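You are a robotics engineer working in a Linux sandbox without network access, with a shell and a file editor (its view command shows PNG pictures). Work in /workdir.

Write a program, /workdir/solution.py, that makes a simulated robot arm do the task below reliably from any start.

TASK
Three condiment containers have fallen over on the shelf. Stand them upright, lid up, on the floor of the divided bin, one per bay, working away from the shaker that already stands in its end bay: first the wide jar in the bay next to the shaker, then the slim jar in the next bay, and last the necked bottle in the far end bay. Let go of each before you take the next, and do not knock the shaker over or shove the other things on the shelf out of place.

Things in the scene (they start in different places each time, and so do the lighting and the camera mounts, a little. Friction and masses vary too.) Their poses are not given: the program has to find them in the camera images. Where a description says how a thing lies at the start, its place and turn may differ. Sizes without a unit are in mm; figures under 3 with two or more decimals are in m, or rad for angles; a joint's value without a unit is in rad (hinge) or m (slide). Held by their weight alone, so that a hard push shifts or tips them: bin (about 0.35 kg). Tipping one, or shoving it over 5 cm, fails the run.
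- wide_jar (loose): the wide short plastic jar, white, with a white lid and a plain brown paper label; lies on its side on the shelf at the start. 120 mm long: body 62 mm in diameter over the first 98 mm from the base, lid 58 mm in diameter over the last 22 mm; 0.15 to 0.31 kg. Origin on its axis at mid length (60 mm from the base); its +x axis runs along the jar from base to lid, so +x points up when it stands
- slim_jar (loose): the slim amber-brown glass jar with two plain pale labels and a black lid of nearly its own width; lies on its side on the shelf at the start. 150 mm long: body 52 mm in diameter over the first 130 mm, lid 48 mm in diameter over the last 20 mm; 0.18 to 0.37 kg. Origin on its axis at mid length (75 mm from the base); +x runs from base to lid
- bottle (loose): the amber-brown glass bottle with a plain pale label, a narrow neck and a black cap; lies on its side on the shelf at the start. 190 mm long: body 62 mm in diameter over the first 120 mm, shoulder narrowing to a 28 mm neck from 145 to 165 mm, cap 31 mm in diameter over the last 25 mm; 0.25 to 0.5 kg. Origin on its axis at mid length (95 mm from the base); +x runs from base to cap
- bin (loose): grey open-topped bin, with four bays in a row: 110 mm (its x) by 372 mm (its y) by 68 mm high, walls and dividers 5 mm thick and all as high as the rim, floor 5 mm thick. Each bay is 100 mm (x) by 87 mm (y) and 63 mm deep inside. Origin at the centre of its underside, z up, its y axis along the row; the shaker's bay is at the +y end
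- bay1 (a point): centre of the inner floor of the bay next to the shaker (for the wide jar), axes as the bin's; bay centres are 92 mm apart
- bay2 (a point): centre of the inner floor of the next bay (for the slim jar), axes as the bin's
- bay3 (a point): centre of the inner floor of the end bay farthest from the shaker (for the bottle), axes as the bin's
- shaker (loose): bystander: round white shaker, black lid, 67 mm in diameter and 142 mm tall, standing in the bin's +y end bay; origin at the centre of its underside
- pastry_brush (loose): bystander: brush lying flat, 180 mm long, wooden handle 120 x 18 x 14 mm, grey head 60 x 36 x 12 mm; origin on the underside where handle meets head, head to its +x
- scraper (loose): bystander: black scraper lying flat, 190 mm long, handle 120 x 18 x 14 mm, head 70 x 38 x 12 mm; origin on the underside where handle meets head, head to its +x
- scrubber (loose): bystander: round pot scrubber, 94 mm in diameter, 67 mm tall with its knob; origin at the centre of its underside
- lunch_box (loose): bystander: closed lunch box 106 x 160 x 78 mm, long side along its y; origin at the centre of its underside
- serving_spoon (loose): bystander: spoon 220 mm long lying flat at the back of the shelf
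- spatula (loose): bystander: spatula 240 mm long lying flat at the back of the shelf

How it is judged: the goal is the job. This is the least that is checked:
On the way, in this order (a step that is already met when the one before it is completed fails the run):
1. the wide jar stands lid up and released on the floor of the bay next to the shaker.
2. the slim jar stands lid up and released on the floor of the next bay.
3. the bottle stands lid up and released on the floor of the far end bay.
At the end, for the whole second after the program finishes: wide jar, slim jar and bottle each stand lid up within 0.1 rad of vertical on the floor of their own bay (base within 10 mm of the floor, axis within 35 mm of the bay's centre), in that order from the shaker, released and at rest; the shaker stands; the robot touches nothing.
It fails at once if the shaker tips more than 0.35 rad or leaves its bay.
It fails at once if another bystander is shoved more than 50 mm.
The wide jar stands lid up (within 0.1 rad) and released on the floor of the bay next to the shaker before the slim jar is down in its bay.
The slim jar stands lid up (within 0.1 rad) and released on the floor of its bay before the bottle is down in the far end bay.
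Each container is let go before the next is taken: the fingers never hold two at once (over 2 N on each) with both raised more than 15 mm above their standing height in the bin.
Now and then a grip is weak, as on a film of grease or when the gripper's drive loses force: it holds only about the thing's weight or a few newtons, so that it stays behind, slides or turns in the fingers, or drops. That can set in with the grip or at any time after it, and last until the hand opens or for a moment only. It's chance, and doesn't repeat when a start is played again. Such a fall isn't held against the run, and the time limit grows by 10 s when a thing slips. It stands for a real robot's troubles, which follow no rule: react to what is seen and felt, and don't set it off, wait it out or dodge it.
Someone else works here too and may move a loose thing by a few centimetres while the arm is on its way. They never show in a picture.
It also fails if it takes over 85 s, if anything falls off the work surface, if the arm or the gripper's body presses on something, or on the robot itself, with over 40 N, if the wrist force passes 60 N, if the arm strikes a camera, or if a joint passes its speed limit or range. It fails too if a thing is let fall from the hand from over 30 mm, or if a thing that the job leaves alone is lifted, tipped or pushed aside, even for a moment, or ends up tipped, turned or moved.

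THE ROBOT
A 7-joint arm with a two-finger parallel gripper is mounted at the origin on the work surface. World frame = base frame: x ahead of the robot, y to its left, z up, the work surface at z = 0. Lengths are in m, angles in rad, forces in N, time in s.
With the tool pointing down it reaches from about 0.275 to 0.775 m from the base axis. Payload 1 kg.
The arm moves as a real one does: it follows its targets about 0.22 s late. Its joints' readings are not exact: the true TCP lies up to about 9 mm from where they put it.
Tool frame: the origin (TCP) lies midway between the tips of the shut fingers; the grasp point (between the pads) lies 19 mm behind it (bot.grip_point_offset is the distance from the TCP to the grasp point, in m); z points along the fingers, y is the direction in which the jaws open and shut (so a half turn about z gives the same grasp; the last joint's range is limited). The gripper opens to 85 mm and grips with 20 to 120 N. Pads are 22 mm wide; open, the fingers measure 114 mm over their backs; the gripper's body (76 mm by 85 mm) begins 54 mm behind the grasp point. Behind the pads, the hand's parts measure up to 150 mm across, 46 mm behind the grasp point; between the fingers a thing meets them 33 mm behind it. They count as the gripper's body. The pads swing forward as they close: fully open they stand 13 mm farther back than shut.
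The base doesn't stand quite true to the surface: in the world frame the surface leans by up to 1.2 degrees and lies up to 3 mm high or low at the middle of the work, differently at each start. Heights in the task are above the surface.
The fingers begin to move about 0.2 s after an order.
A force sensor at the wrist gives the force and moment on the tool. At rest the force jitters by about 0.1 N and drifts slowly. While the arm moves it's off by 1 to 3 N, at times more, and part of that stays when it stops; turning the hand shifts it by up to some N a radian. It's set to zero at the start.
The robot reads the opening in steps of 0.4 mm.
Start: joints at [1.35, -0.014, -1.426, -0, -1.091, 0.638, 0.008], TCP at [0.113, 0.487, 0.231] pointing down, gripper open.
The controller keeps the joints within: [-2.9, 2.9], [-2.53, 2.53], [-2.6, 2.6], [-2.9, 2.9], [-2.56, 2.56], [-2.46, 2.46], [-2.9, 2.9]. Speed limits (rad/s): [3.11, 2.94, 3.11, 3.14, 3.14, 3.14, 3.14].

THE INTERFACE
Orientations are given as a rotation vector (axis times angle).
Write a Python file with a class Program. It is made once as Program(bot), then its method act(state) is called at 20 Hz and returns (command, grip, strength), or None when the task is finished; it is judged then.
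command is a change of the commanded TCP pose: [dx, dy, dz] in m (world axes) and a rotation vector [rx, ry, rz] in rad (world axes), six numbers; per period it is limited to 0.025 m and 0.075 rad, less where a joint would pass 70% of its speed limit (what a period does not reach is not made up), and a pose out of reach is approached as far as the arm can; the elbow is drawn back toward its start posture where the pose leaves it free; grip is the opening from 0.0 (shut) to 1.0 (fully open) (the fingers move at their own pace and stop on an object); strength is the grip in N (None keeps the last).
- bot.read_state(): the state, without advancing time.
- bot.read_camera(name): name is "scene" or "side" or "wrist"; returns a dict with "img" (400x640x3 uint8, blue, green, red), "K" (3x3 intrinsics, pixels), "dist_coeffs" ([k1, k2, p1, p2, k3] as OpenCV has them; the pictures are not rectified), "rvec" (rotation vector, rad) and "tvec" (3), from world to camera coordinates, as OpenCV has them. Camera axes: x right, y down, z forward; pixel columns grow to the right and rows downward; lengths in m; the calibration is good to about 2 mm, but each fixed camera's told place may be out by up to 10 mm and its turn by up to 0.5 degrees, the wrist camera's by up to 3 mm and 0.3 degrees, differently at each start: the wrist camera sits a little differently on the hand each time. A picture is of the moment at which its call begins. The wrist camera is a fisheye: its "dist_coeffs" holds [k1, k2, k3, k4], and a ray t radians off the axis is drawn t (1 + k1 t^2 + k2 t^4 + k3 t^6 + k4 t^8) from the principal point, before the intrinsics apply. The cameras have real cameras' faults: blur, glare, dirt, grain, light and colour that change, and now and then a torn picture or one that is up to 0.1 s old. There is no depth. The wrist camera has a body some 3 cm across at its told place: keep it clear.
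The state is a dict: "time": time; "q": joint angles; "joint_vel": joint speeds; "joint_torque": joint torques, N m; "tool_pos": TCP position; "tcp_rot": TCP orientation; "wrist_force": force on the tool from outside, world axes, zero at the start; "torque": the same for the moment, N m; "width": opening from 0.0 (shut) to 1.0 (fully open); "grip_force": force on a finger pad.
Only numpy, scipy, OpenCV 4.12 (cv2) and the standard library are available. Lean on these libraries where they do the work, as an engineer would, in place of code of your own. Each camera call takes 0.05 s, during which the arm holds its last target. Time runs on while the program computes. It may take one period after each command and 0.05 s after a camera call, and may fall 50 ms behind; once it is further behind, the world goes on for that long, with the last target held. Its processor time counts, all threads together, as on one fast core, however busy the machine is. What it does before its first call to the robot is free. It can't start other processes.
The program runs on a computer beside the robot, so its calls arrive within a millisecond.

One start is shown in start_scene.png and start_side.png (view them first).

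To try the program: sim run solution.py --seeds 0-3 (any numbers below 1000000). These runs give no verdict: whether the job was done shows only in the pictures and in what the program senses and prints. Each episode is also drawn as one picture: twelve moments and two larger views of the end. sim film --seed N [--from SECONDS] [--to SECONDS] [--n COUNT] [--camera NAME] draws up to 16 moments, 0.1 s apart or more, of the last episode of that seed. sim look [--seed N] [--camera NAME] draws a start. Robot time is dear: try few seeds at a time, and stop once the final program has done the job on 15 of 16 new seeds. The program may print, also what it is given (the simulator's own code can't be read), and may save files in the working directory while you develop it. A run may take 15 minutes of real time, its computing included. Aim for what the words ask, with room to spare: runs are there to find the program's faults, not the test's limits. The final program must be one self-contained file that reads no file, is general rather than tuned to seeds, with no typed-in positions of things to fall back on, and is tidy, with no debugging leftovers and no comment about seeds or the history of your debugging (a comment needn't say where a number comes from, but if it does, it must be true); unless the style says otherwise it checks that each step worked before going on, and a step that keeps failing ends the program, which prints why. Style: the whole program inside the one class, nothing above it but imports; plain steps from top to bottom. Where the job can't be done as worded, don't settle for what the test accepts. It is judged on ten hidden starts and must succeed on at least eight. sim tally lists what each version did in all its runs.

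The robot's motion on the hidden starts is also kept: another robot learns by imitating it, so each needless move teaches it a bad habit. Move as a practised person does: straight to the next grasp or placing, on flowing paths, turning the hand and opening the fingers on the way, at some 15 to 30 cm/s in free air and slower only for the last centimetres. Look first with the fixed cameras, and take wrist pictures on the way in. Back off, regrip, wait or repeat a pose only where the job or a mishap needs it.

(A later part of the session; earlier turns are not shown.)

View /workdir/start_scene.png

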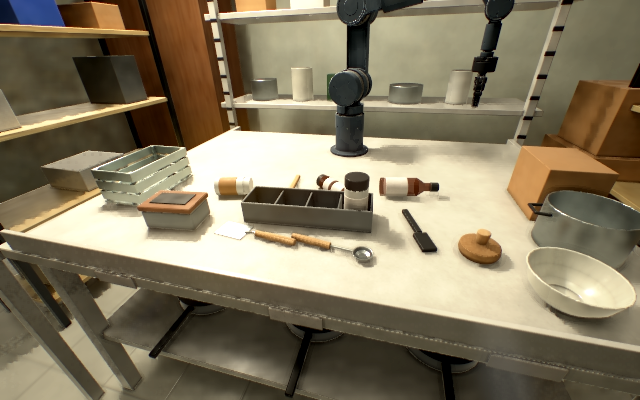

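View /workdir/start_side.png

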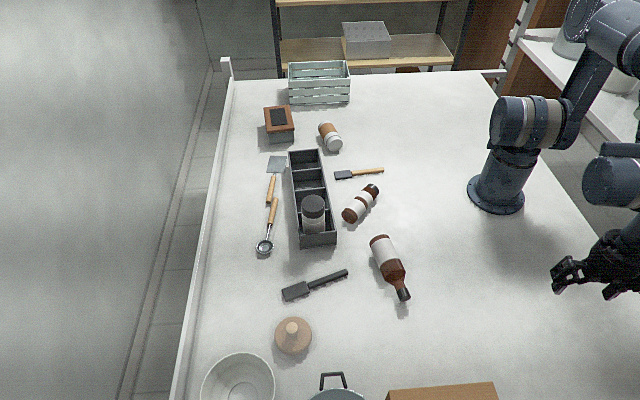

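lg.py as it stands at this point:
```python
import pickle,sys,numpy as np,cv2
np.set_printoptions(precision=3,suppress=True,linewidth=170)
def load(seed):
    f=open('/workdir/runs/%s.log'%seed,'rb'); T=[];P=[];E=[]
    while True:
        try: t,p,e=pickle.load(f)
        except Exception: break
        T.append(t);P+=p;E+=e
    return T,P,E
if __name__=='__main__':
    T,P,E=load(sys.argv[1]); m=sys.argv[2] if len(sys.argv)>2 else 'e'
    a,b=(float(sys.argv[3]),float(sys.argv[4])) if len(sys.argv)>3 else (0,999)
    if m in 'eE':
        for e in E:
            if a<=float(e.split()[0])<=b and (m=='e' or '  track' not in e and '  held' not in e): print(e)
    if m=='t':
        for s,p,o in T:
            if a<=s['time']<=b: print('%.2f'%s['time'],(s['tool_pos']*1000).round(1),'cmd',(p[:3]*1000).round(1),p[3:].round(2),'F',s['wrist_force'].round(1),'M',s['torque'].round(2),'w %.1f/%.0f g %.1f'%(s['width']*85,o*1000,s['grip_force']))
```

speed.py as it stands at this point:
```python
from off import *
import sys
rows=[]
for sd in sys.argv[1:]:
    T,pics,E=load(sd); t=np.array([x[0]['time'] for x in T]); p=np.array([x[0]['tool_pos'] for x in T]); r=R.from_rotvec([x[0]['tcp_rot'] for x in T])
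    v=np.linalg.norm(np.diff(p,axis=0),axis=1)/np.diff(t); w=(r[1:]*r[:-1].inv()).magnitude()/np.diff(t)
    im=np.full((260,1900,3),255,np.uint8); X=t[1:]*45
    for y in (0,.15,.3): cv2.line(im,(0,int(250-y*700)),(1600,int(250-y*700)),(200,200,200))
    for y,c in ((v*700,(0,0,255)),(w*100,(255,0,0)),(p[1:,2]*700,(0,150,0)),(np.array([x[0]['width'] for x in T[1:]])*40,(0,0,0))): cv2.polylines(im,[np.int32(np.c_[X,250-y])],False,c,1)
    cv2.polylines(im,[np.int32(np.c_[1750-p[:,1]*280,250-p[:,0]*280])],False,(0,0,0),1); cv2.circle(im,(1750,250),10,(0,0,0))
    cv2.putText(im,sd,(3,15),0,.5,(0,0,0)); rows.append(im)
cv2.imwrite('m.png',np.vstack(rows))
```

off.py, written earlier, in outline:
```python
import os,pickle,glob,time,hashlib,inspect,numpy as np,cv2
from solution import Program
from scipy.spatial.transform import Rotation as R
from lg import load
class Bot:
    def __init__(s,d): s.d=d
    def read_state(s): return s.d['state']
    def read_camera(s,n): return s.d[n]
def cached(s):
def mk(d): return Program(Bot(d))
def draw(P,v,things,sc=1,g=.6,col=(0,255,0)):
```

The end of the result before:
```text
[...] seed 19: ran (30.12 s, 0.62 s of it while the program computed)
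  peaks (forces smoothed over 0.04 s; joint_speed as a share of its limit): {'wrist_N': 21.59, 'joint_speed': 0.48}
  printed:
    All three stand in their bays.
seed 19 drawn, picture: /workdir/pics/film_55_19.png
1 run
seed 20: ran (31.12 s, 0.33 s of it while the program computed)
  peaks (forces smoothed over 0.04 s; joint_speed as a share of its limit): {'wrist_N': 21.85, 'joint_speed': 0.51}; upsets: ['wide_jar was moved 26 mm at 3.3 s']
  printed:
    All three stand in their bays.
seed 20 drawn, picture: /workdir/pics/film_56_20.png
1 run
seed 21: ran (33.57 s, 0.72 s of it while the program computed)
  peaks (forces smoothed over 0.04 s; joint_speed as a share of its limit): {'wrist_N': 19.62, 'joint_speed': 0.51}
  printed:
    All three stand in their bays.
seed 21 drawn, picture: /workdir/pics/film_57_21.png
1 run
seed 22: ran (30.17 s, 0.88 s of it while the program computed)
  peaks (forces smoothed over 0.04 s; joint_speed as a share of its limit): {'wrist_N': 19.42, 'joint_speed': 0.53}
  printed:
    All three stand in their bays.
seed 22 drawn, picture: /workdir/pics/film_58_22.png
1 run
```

```bash
cd /workdir && export OMP_NUM_THREADS=1 OPENBLAS_NUM_THREADS=1 && for s in 19 20 21 22; do python lg.py $s E | cut -c1-130 | grep -v -E "MOVE|CLOSE"; done; python speed.py 19 20 21 22
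```

View /workdir/m.png

```text
0.00 GRASP wide jar B 0.65 0.086 open 0.085 room 0.032 [ 0.471 -0.334  0.015 -0.527 -0.65 ] place -1.65 cpu 0.032
5.92 GRIPPED 0.06 49.114 [68.7 -0.  33.4] [-0.79  -0.    -0.613]
10.37 OPEN [ 0.68   0.073  0.085 -1.649  0.911] [ 0.68   0.072  0.085 -1.65   0.911]
10.67 STAND wide jar off [-0.6  0.2  0.7] [0.011 0.008 1.   ] shift [-8. -2.  6. 11. -6.  4.]
10.67 GRASP slim jar B 0.55 0.1 open 0.08 room 0.037 [ 0.4    0.326  0.014  0.782 -0.551] place -1.647 cpu 0.024
15.02 GRIPPED 0.05 47.262 [86.2 -0.  33.6] [-0.853 -0.    -0.522]
19.72 OPEN [ 0.672 -0.017  0.099 -1.647  1.021] [ 0.672 -0.017  0.1   -1.647  1.022]
20.02 STAND slim jar off [1.8 2.  1.1] [-0.012 -0.012  1.   ] shift [-8.  1.  7. 10. -3.  1.]
20.02 GRASP bottle B 0.55 0.104 open 0.085 room 0.03 [ 0.477 -0.056  0.011 -1.148 -0.549] place -1.653 cpu 0.024
23.47 GRIPPED 0.06 46.97 [89.2 -0.  37.7] [-0.85  -0.    -0.527]
27.27 OPEN [ 0.661 -0.111  0.102 -1.651  1.016] [ 0.661 -0.111  0.103 -1.653  1.016]
27.57 STAND bottle off [-1.3  1.9 -0.7] [ 0.016 -0.016  1.   ] shift [-11.   1.   8.   7.  -4.   0.]
28.72 STAND wide jar off [0.5 0.5 1.1] [-0.018  0.002  1.   ] shift [-11.   1.   8.   7.  -4.   0.]
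28.72 STAND slim jar off [2.6 1.7 2.3] [-0.044 -0.022  0.999] shift [-11.   1.   8.   7.  -4.   0.]
28.72 STAND bottle off [ 0.1  4.3 -0.3] [-0.034 -0.038  0.999] shift [-11.   1.   8.   7.  -4.   0.]
0.00 GRASP wide jar B 0.65 0.091 open 0.085 room 0.034 [ 0.455 -0.313  0.017 -1.127 -0.65 ] place -1.574 cpu 0.02
5.67 GRIPPED 0.059 48.812 [72.7  0.  38. ] [-0.796 -0.    -0.606]
9.43 OPEN [ 0.666  0.024  0.091 -1.573  0.92 ] [ 0.666  0.024  0.091 -1.574  0.92 ]
9.72 STAND wide jar off [-1.   1.3  1.7] [-0.015 -0.012  1.   ] shift [-10.   1.   3.   0.  -5.   1.]
9.72 GRASP slim jar B 0.55 0.1 open 0.08 room 0.018 [ 0.455 -0.081  0.006  1.266 -0.55 ] place -1.577 cpu 0.028
14.62 GRIPPED 0.05 45.996 [87.8 -0.  33.8] [-0.851  0.    -0.525]
19.62 OPEN [ 0.665 -0.062  0.102 -1.575  1.018] [ 0.666 -0.063  0.102 -1.577  1.018]
19.93 STAND slim jar off [-3.4  0.8  2.9] [ 0.018 -0.022  1.   ] shift [-10.   6.   4.   0.  -3.  -2.]
19.93 GRASP bottle B 0.55 0.104 open 0.085 room 0.013 [ 0.462  0.356  0.004 -1.821 -0.55 ] place -1.875 cpu 0.048
23.98 GRIPPED 0.06 47.569 [91.3 -0.  35.4] [-0.85  -0.    -0.528]
28.27 OPEN [ 0.671 -0.158  0.107 -1.873  1.015] [ 0.671 -0.159  0.107 -1.875  1.015]
28.57 STAND bottle off [-3.3  0.7  3.8] [ 0.047 -0.01   0.999] shift [-10.   2.   6.  -1.  -7.  -1.]
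29.73 STAND wide jar off [-1.5  0.6  1. ] [-0.023 -0.014  1.   ] shift [-10.   2.   6.  -1.  -7.  -1.]
29.73 STAND slim jar off [-1.3  3.5  3.2] [-0.017 -0.011  1.   ] shift [-10.   2.   6.  -1.  -7.  -1.]
29.73 STAND bottle off [1.8 0.  2.1] [-0.028 -0.011  1.   ] shift [-10.   2.   6.  -1.  -7.  -1.]
0.00 GRASP wide jar B 0.55 0.091 open 0.085 room 0.02 [ 0.39  -0.388  0.015  0.744 -0.55 ] place -2.252 cpu 0.02
6.08 GRIPPED 0.06 48.574 [79.9 -0.  27.1] [-0.847  0.    -0.532]
11.38 OPEN [ 0.644  0.069  0.089 -2.252  1.01 ] [ 0.644  0.068  0.09  -2.252  1.01 ]
11.68 STAND wide jar off [0.7 0.8 0.8] [-0.026 -0.017  1.   ] shift [ 7. -6.  4. -2. -5. -7.]
11.68 GRASP slim jar B 0.55 0.1 open 0.08 room 0.022 [ 0.465  0.016  0.008  1.144 -0.55 ] place -1.652 cpu 0.036
17.23 GRIPPED 0.05 46.119 [85.8 -0.  35.6] [-0.853 -0.    -0.522]
22.43 OPEN [ 0.626 -0.02   0.098 -1.651  1.022] [ 0.626 -0.021  0.099 -1.652  1.022]
22.73 STAND slim jar off [-2.2 -0.4  1.4] [ 0.013 -0.011  1.   ] shift [ 8.  0.  8. -3. -2. -8.]
22.73 GRASP bottle B 0.65 0.104 open 0.085 room 0.027 [ 0.5    0.318  0.012 -1.822 -0.649] place -1.952 cpu 0.04
26.48 GRIPPED 0.06 48.395 [83.2 -0.  45.1] [-0.794  0.    -0.608]
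30.73 OPEN [ 0.623 -0.115  0.102 -1.952  0.917] [ 0.622 -0.116  0.102 -1.952  0.917]
31.02 STAND bottle off [-0.3  3.6 -0.5] [-0.002 -0.025  1.   ] shift [ 8. -2. 13. -3. -5. -5.]
32.17 STAND wide jar off [-0.1  0.1  1. ] [-0.005 -0.007  1.   ] shift [ 8. -2. 13. -3. -5. -5.]
32.17 STAND slim jar off [-1.1 -1.   1.1] [0.015 0.014 1.   ] shift [ 8. -2. 13. -3. -5. -5.]
32.17 STAND bottle off [-0.9  3.8 -0.2] [ 0.016 -0.017  1.   ] shift [ 8. -2. 13. -3. -5. -5.]
0.00 GRASP wide jar B 0.65 0.086 open 0.085 room 0.018 [ 0.529 -0.318  0.016 -1.944 -0.65 ] place -1.537 cpu 0.02
5.97 GRIPPED 0.06 48.961 [68.6 -0.  33.7] [-0.793 -0.    -0.609]
9.82 OPEN [ 0.665  0.037  0.081 -1.537  0.915] [ 0.665  0.037  0.081 -1.537  0.916]
10.12 STAND wide jar off [-0.3  0.3 -0.7] [-0.01  0.01  1.  ] shift [  3.   0.   3.   4. -11.   0.]
10.12 GRASP slim jar B 0.55 0.1 open 0.08 room 0.02 [ 0.419  0.294  0.004  1.304 -0.551] place -1.539 cpu 0.048
14.72 GRIPPED 0.05 46.592 [86.1 -0.  34. ] [-0.85  -0.    -0.527]
19.77 OPEN [ 0.669 -0.051  0.095 -1.539  1.015] [ 0.669 -0.051  0.096 -1.539  1.015]
20.07 STAND slim jar off [-1.5  1.1  0.7] [ 0.012 -0.02   1.   ] shift [ 3.  4.  3.  5. -9. -1.]
20.07 GRASP bottle B 0.55 0.104 open 0.085 room 0.036 [ 0.483 -0.012  0.01  -1.092 -0.55 ] place -1.838 cpu 0.048
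23.68 GRIPPED 0.06 47.532 [89.1 -0.  35.3] [-0.851  0.    -0.525]
27.32 OPEN [ 0.674 -0.148  0.105 -1.837  1.018] [ 0.674 -0.149  0.106 -1.838  1.018]
27.62 STAND bottle off [1.2 4.8 0.6] [-0.027 -0.072  0.997] shift [  1.   0.   9.   2. -14.   1.]
28.77 STAND wide jar off [ 0.6  1.9 -0.5] [-0.012 -0.016  1.   ] shift [  1.   0.   9.   2. -14.   1.]
28.77 STAND slim jar off [-0.2  3.8  0.5] [-0.002 -0.026  1.   ] shift [  1.   0.   9.   2. -14.   1.]
28.77 STAND bottle off [ 1.4  8.5 -1.1] [-0.002 -0.022  1.   ] shift [  1.   0.   9.   2. -14.   1.]
```

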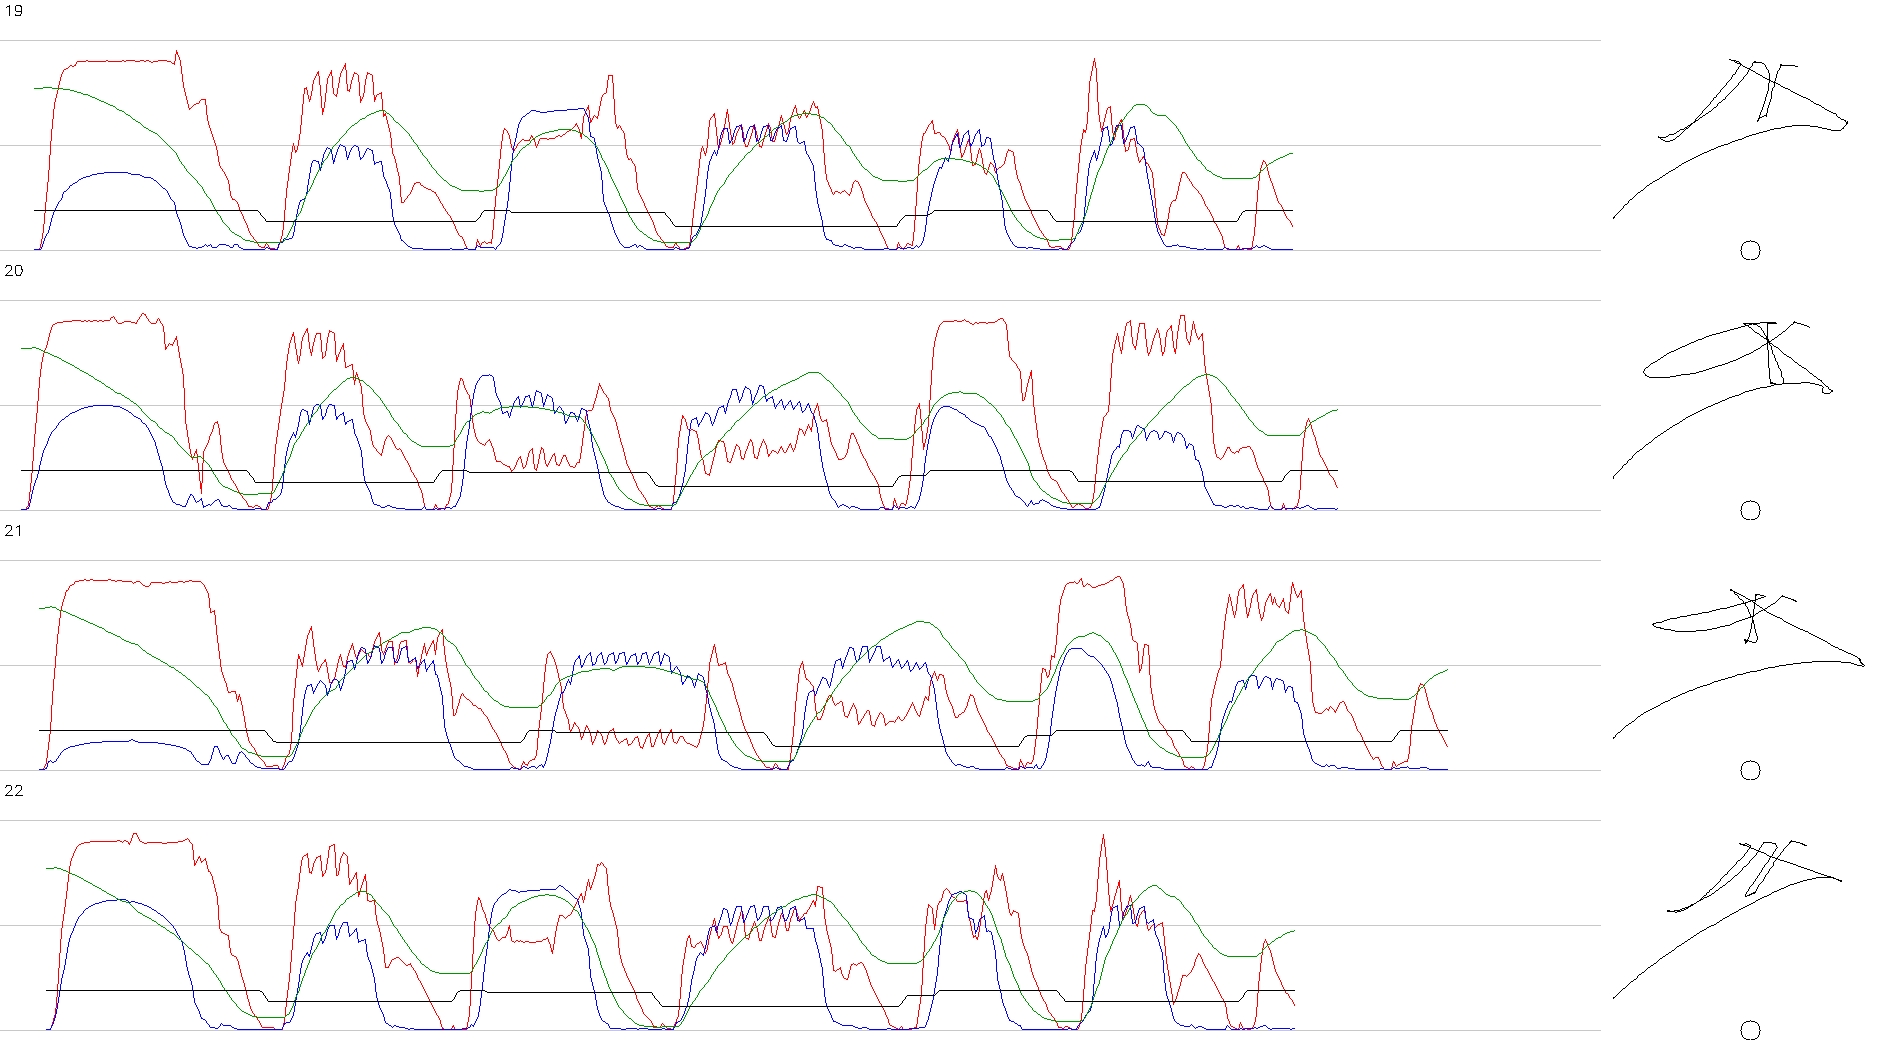

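```bash
cd /workdir && export OMP_NUM_THREADS=1 OPENBLAS_NUM_THREADS=1 && awk 'length>120{print FILENAME": "FNR": "length}' solution.py; python - <<'E'
from off import *
for f in sorted(glob.glob('data/s_*'))[:6]:
    d=pickle.load(open(f,'rb')); print([np.array(d[c]['dist_coeffs']) for c in ('side','scene','wrist') if c in d])
T,pics,E=load('22'); P=mk({'state':T[0][0]}); p=[p for p in pics if p['cam']=='wrist'][0]; v=replay(P,p); print(v.K,v.lens)
pts=np.float32(np.random.rand(300000,3)*.3+(.3,-.4,0))
t0=time.process_time(); a=P.project(v,pts); t1=time.process_time()
c=(pts-np.float32(v.eye))@np.float32(v.rot.T); b=cv2.fisheye.distortPoints((c[:,:2]/np.maximum(c[:,2:],1e-6))[None],v.K,v.lens)[0]; t2=time.process_time()
print(t1-t0,t2-t1,np.median(np.abs(a-b)))
v=replay(P,pics[0]); t0=time.process_time(); a=P.project(v,pts); t1=time.process_time(); b=cv2.projectPoints(pts,cv2.Rodrigues(v.rot)[0],-v.rot@v.eye,v.K,v.lens)[0][:,0]; print(t1-t0,time.process_time()-t1,np.abs(a-b).max())
E
sed -n 43,345p solution.py
```

```text
solution.py: 309: 123
solution.py: 376: 124
solution.py: 488: 122
solution.py: 662: 122
solution.py: 786: 123
solution.py: 914: 121
solution.py: 1092: 121
[array([-0.033,  0.037,  0.   , -0.   , -0.013]), array([-0.006,  0.   ,  0.   ,  0.   ,  0.   ]), array([-0.023,  0.003, -0.002, -0.   ])]
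[array([-0.033,  0.037,  0.   , -0.   , -0.013]), array([-0.006,  0.   ,  0.   ,  0.   ,  0.   ]), array([-0.023,  0.003, -0.002, -0.   ])]
[array([-0.033,  0.037,  0.   , -0.   , -0.013]), array([-0.006,  0.   ,  0.   ,  0.   ,  0.   ]), array([-0.023,  0.003, -0.002, -0.   ])]
[array([-0.033,  0.037,  0.   , -0.   , -0.013]), array([-0.006,  0.   ,  0.   ,  0.   ,  0.   ]), array([-0.023,  0.003, -0.002, -0.   ])]
[array([-0.033,  0.037,  0.   , -0.   , -0.013]), array([-0.006,  0.   ,  0.   ,  0.   ,  0.   ]), array([-0.023,  0.003, -0.002, -0.   ])]
[array([-0.033,  0.037,  0.   , -0.   , -0.013]), array([-0.006,  0.   ,  0.   ,  0.   ,  0.   ]), array([-0.023,  0.003, -0.002, -0.   ])]
[[246.688   0.    319.104]
 [  0.    246.68  209.38 ]
 [  0.      0.      1.   ]] [-0.023  0.003 -0.002 -0.   ]
0.01277123899999999 0.016479249000000085 0.0
0.009131815000000043 0.4467310649999999 0.067539215
    # ------------------------------------------------------------------ the job

    def __init__(self, bot):
        self.bot = bot
        self.rng = np.random.default_rng(0)
        self.make_things()
        self.state = bot.read_state()
        self.home = np.array(self.state["q"])
        self.pose = self.measured_pose()
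        self.opening = self.FULL_OPENING
        self.way_out = np.zeros(3)
        self.camera_shift = {"side": np.zeros(3), "scene": np.zeros(3), "wrist": np.zeros(3)}
        self.things, self.bin_share, self.shelf_level = [], {}, 0.
        self.steps = self.job()

    def act(self, state):
        self.state = state
        return next(self.steps, None)

    def job(self):
        try:
            self.survey()
            for thing in self.containers:
                yield from self.stand_in_bay(thing)
            yield from self.withdraw()
            views = self.fixed_views()
            for thing in self.containers:
                if not (self.seen_standing(thing, views) or self.seen_standing(thing, self.fixed_views())):
                    raise self.Mishap(f"the {thing.name} is no longer seen standing in its bay")
            print("All three stand in their bays.")
        except self.Mishap as reason:
            print(f"Stopped: {reason}.")

    def stand_in_bay(self, thing):
        for _ in range(5):
            try:
                grasp = yield from self.reach_for(thing)
                held = yield from self.grip(thing)
                yield from self.carry(thing, held, grasp)
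            except self.Mishap as reason:
                print(f"At {self.state['time']:.1f} s: {reason}.")
            views = yield from self.let_go(thing)
            if self.seen_standing(thing, views) or self.seen_standing(thing, self.fixed_views()):
                return
            yield from self.find_again(thing)
            if self.in_bay(thing, thing):
                return
        raise self.Mishap(f"the {thing.name} could not be stood in its bay in five tries")

    def survey(self):
        """Find everything with the fixed cameras."""
        for _ in range(3):
            views, self.things, self.bin_share, missing = self.fixed_views(), [], {}, None
            for thing in (self.lunch_box, self.bin, self.scrubber, self.bottle, self.slim, self.wide, self.brush,
                          self.scraper):
                rest = (thing.radius, self.LYING) if thing in self.containers else (thing.centre[2], np.eye(3))
                before_spoons = (self.bin.pos[0],) if thing in (self.brush, self.scraper) else ()
                found = self.find(thing, views if thing in (self.bin, self.wide) else views[:1], *rest, *before_spoons)
                thing.pos, thing.rot = found.pos, found.rot
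                if thing is self.bin:
                    found = self.count_bays(views)
                if found.share < .45 and thing in (self.bin, *self.containers):
                    missing = thing
                    break
                self.erase(thing, views)
                self.things.append(thing)
            if not missing:
                return self.find_lid(views)
        raise self.Mishap(f"the {missing.name} is not to be seen")

    def reach_for(self, thing):
        """Move the open hand around a container, following it with the wrist camera."""
        grasp = self.choose_grasp(thing)
        move = self.plan_move(grasp.pose, grasp.way_in)
        thing.sightings, pictures, next_picture = [], 0, 0.
        while not move.done:
            to_go = np.linalg.norm(self.measured_pose()[:3] - move.goal[:3])
            if move.time > move.left_at:
                self.opening = grasp.opening
            if self.state["time"] >= next_picture and .04 < to_go < .22 and (self.in_wrist_view(thing) or move.waited):
                next_picture = self.state["time"] + (.24 if self.settled(thing) else .14)
                view = self.take_picture("wrist")
                self.track(thing, view)
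                near = [other for other in self.others(thing) if self.distance(other, move.goal[:3]) < .1]
                if near:
                    self.track(near[pictures % len(near)], view)
                pictures += 1
                move.goal = self.grasp_pose(thing, grasp, move.goal[3])
                change = np.abs(move.goal - move.path[-1])
                entered = move.time > move.gate
                if (change[:3].max() > .06 or change[3] > .6 or entered and np.abs(self.lag(move)[:3]).max() > .012
                        or self.grasp_room(thing, grasp.opening, move.goal) < min(grasp.room - .003, .004)):
                    self.way_out = grasp.way_in * entered * max(0, 1 - np.linalg.norm(self.pose - move.goal) / .075)
                    grasp = self.choose_grasp(thing)
                    move = self.plan_move(grasp.pose, grasp.way_in)
            yield self.advance(move, self.settled(thing) and grasp.room > -.002)
            if move.waited > 2:
                self.way_out = np.zeros(3)
                raise self.Mishap(f"the wrist camera sees no way to the {thing.name}")
            if self.push(move) > 12:
                self.pose, self.way_out = self.measured_pose(), grasp.way_in
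                raise self.Mishap(f"the hand met something on its way to the {thing.name}")
        self.way_out = grasp.way_in
        grasp.centre = self.centre(thing)
        yield from self.wait(lambda: self.behind() < .007, .6)
        if self.behind() > .009:
            self.pose = self.measured_pose()
            raise self.Mishap(f"the hand did not get to the {thing.name}")
        return grasp

    def grip(self, thing):
        """Close the fingers. Returns the container's pose in the hand."""
        self.opening = 0.
        yield self.step_to(self.pose)
        for view in self.fixed_views():
            self.register(view)
        yield from self.wait(lambda: self.state["grip_force"] > .6 * self.STRENGTH, .8)
        if abs(self.gap() - 2 * thing.radius) > .008:
            raise self.Mishap(f"the fingers closed to {1000 * self.gap():.0f} mm on the {thing.name}")
        if self.state["grip_force"] < .3 * self.STRENGTH:
            raise self.Mishap(f"the grip on the {thing.name} is weak")
        view, spread = self.take_picture("wrist"), (.006, .006, .006, .02, .02, .05)
        seen = self.locate(thing, [view], thing, spread, 0)
        if seen.share > .5:
            thing.pos, thing.rot = seen.pos, seen.rot
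        if thing is self.wide and abs(thing.rot[2, 2]) < .5:
            pos, rot = self.ends_swapped(thing)
            if self.refine(thing, [view], [], pos + rot @ thing.centre, rot, spread).share > seen.share + .08:
                thing.pos, thing.rot = pos, rot
                raise self.Mishap("the wide jar lies the other way round")
        self.way_out = .035 * self.UP
        return self.remember_hold(thing, view)

    def carry(self, thing, held, grasp):
        """Take the container to the floor of its bay, or back to the shelf if it needs a new grip."""
        back, outcome = False, None
        for tries in range(8):
            goal = self.place_pose(thing, held, grasp.place_heading)
            back = back or tries > 4 or self.room(goal, self.gap(), self.others(thing)) < (.003 if tries else -.005)
            if back:
                outcome = yield from self.lower(thing, held, self.shelf_pose(thing, held, grasp), False)
            else:
                outcome = yield from self.lower(thing, held, goal, True, outcome != "is not seen over its bay")
            if outcome == "down":
                self.put_in_hand(thing, held, self.state)
                if back:
                    raise self.Mishap(f"the {thing.name} is back on the shelf for a new grip")
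                return
            print(f"At {self.state['time']:.1f} s: the {thing.name} {outcome}.")
            self.way_out = .025 * self.UP * (outcome == "met the rim")
            before, held = held, (yield from self.find_in_hand(thing, held))
            poor = np.linalg.norm(held.base - before.base) > .008 or self.state["grip_force"] < .3 * self.STRENGTH
            near_pick = np.linalg.norm(self.pose - grasp.pose) < .5 * np.linalg.norm(self.pose - goal)
            back = back or poor and near_pick
        raise self.Mishap(f"the {thing.name} keeps slipping")

    def lower(self, thing, held, goal, into_bay, insist=False):
        """Move the held container to a goal and set it down, watching it in the hand. Returns what came of that."""
        move = self.plan_move(goal, (.09 if into_bay else .02) * self.UP, thing, held)
        fixes, gap, force = {"side": [], "scene": []}, self.gap(), self.state["grip_force"]
        doubts, pictures, next_picture = 0, 0, self.state["time"] + .45
        while not move.done and self.push(move) < 5:
            to_go = self.measured_pose() - move.goal
            nearly_down = move.time > move.gate and to_go[2] < .05
            if into_bay and self.state["time"] >= next_picture and (move.time <= move.gate or to_go[2] > .08):
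                near = not doubts and np.linalg.norm(to_go[:2]) < .2 and abs(to_go[4]) < .8
                view = self.take_picture(("scene", "side", "scene", "side", "wrist")[pictures % 5] if near else "wrist")
                pictures += near
                if view.camera == "wrist":
                    doubts = 0 if self.still_held(held, view) else doubts + 1
                else:
                    self.line_up(thing, held, view, fixes)
                    move.goal = self.place_pose(thing, held, goal[3])
                next_picture = view.time + (.09 if doubts else .19 if near else .29)
            loosened = into_bay and not nearly_down and self.state["grip_force"] < .3 * force - .5
            if doubts > 1 or loosened or abs(self.gap() - gap) > .004:
                yield self.stop_sinking()
                return "down" if nearly_down else "slipped"
            if insist and move.waited > 1.6 and move.time <= move.gate:
                return "is not seen over its bay"
            ready = not into_bay or self.lined_up(fixes) or move.waited > 1 and not insist
            yield self.advance(move, ready and not doubts)

        for _ in range(20):
            if self.push(move) > 3.5 or abs(self.gap() - gap) > .004:
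                break
            yield self.step_to(self.pose - (0, 0, .001, 0, 0))
        yield self.stop_sinking()
        return "met the rim" if into_bay and self.pose[2] > move.goal[2] + .02 else "down"

    def let_go(self, thing):
        """Open the fingers, and use that time for a look with the fixed cameras. Returns their views."""
        if self.opening == 0:
            self.opening = min(self.FULL_OPENING, 2 * thing.radius + .022)
            self.way_out = -.06 * self.rotation(self.pose)[:, 2] * (self.gap() > .024)
        yield self.step_to(self.pose)
        views = self.fixed_views()
        for view in views:
            self.register(view)
        for other in (self.lunch_box, *self.containers[self.containers.index(thing) + 1:]):
            self.locate_again(other, views)
        yield from self.wait(lambda: self.gap() > self.opening - .012, 1.2)
        return views

    def withdraw(self, rise=0.):
        """Take the hand clear of whatever is between the fingers."""
        out = self.pose + np.r_[1.2 * self.way_out, 0, 0]
        move = self.timed_move(np.r_[np.linspace(self.pose, out, 12), np.linspace(out, out + (0, 0, rise, 0, 0), 12)])
        while not move.done:
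            yield self.advance(move, True)
        self.way_out = np.zeros(3)
        yield from self.wait(lambda: self.behind() < .01, .5)

    def seen_standing(self, thing, views):
        """Whether a container that was last known over its bay is seen standing on the floor there."""
        bay = self.bay(thing)
        if np.linalg.norm((thing.pos - bay)[:2]) > .05:
            return False
        trial = self.Thing(**vars(thing))
        trial.pos, trial.rot = bay + np.clip(thing.pos - bay, -.015, .015) * (1, 1, 0), np.eye(3)
        share, _ = self.fit(trial, views, self.others(thing), (.008, .008, .004, .1, .1, .001))
        look = np.mean([self.match(trial, view, self.centre(trial)[None], trial.rot[None]) for view in views])
        if share + look < .5 or not self.in_bay(thing, trial):
            return False
        thing.pos, thing.rot = trial.pos, trial.rot
        return True

    def in_bay(self, thing, seen):
        offset = seen.pos - self.bay(thing)
        return seen.rot[2, 2] > np.cos(.15) and np.hypot(*offset[:2]) < .035 and abs(offset[2]) < .015

    def bay(self, thing):
        return self.bin.pos + self.bin.rot @ (0, self.BAY_Y[self.containers.index(thing)], self.FLOOR)

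    def others(self, thing):
        return [other for other in self.things if other is not thing]

    # ------------------------------------------------------------------ after a mishap

    def find_in_hand(self, thing, held):
        """Find out how a container sits in the fingers after it has moved in them."""
        yield from self.wait(lambda: np.abs(self.state["joint_vel"]).max() < .1 or self.gap() < .024, .5)
        views = [self.take_picture("wrist"), *self.fixed_views()] if self.gap() > .024 else []
        yield self.step_to(self.pose)
        self.put_in_hand(thing, held, self.state)
        if self.gap() < .024:
            raise self.Mishap(f"the {thing.name} has left the fingers")
        hand = Rotation.from_rotvec(views[0].state["tcp_rot"]).as_matrix()
        pads = views[0].state["tool_pos"] - self.bot.grip_point_offset * hand[:, 2]
        rots = Rotation.from_rotvec(np.linspace(-1.5, 1.5, 31)[:, None] * hand[:, 1]).as_matrix() @ thing.rot
        slides, rots = self.combine(np.mgrid[.05:thing.length:.01, -.012:.025:.012].reshape(2, -1).T, rots)
        centres = pads + (thing.centre[2] - slides[:, :1]) * rots[..., 2] + slides[:, 1:] * hand[:, 2]
        guesses = [(self.centre(thing), thing.rot)]
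        for first in (0, 2):
            guesses += self.search(thing, views[first:] + views[:first], centres, rots, 3, hand.T[[0, 2, 1]])
        turns = .02 + .1 * np.abs(hand[:, 1])
        best = max((self.refine(thing, views, [self.bin], *guess, (.006, .006, .006, *turns)) for guess in guesses),
                   key=lambda result: result.share)
        if best.share > .5:
            thing.pos, thing.rot = best.pos, best.rot
        return self.remember_hold(thing, views[0])

    def shelf_pose(self, thing, held, grasp):
        """The hand pose that sets the container down where it was taken, lying or standing as is nearer."""
        shelf = self.shelf_level * self.UP + grasp.centre * (1, 1, 0)
        poses = np.array([self.pose_for(held, thing.length / 2, shelf + height * self.UP, grasp.pose[3], elevation)
                          for height, elevation in ((thing.radius, np.pi * grasp.flipped), (thing.length / 2, np.pi / 2))])
        cost = np.abs(poses[:, 4] - self.pose[4]) + self.cramp(self.room(poses, self.gap(), self.others(thing)))
        return poses[cost.argmin()]

    def find_again(self, thing):
        """Search for a container that may now lie or stand on the shelf, or be on or in the bin."""
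        for rise in (0., .08, .1):
            if rise or self.way_out.any():
                yield from self.withdraw(rise)
            views = [*self.fixed_views(), self.take_picture("wrist")]
            for view in views[:2]:
                self.register(view)
            for other in self.others(thing):
                if other is not self.bin:
                    self.erase(other, views[:2])
            results = []
            for first in range(3):
                ordered = views[first:] + views[:first]
                results += [self.find(thing, ordered, thing.radius, self.LYING),
                            self.find(thing, ordered, thing.length / 2, np.eye(3)), self.find_at_bin(thing, ordered)]
                best = max(results, key=lambda result: result.share + result.score)
                if best.share > .6:
                    break
            if best.share > .5:
                stayed = np.linalg.norm(best.pos + best.rot @ thing.centre - self.centre(thing)) < .07
                belief = best.rot[:, 2] @ (stayed * thing.rot[:, 2] + 2 * self.UP)
                thing.pos, thing.rot, thing.sightings = best.pos, best.rot, []
                if thing is self.wide:
                    self.find_lid(views, belief)
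                return
        raise self.Mishap(f"the {thing.name} is not to be seen")

    def find_at_bin(self, thing, views):
        """The best pose of a container that stands or leans in a bay, or rests on the rim."""
        count, results = 3000, []
        bays = self.bin.pos + np.array([(0, y, self.FLOOR) for y in self.BAY_Y]) @ self.bin.rot.T
        for most_tilt in (0., .7, np.pi):
```

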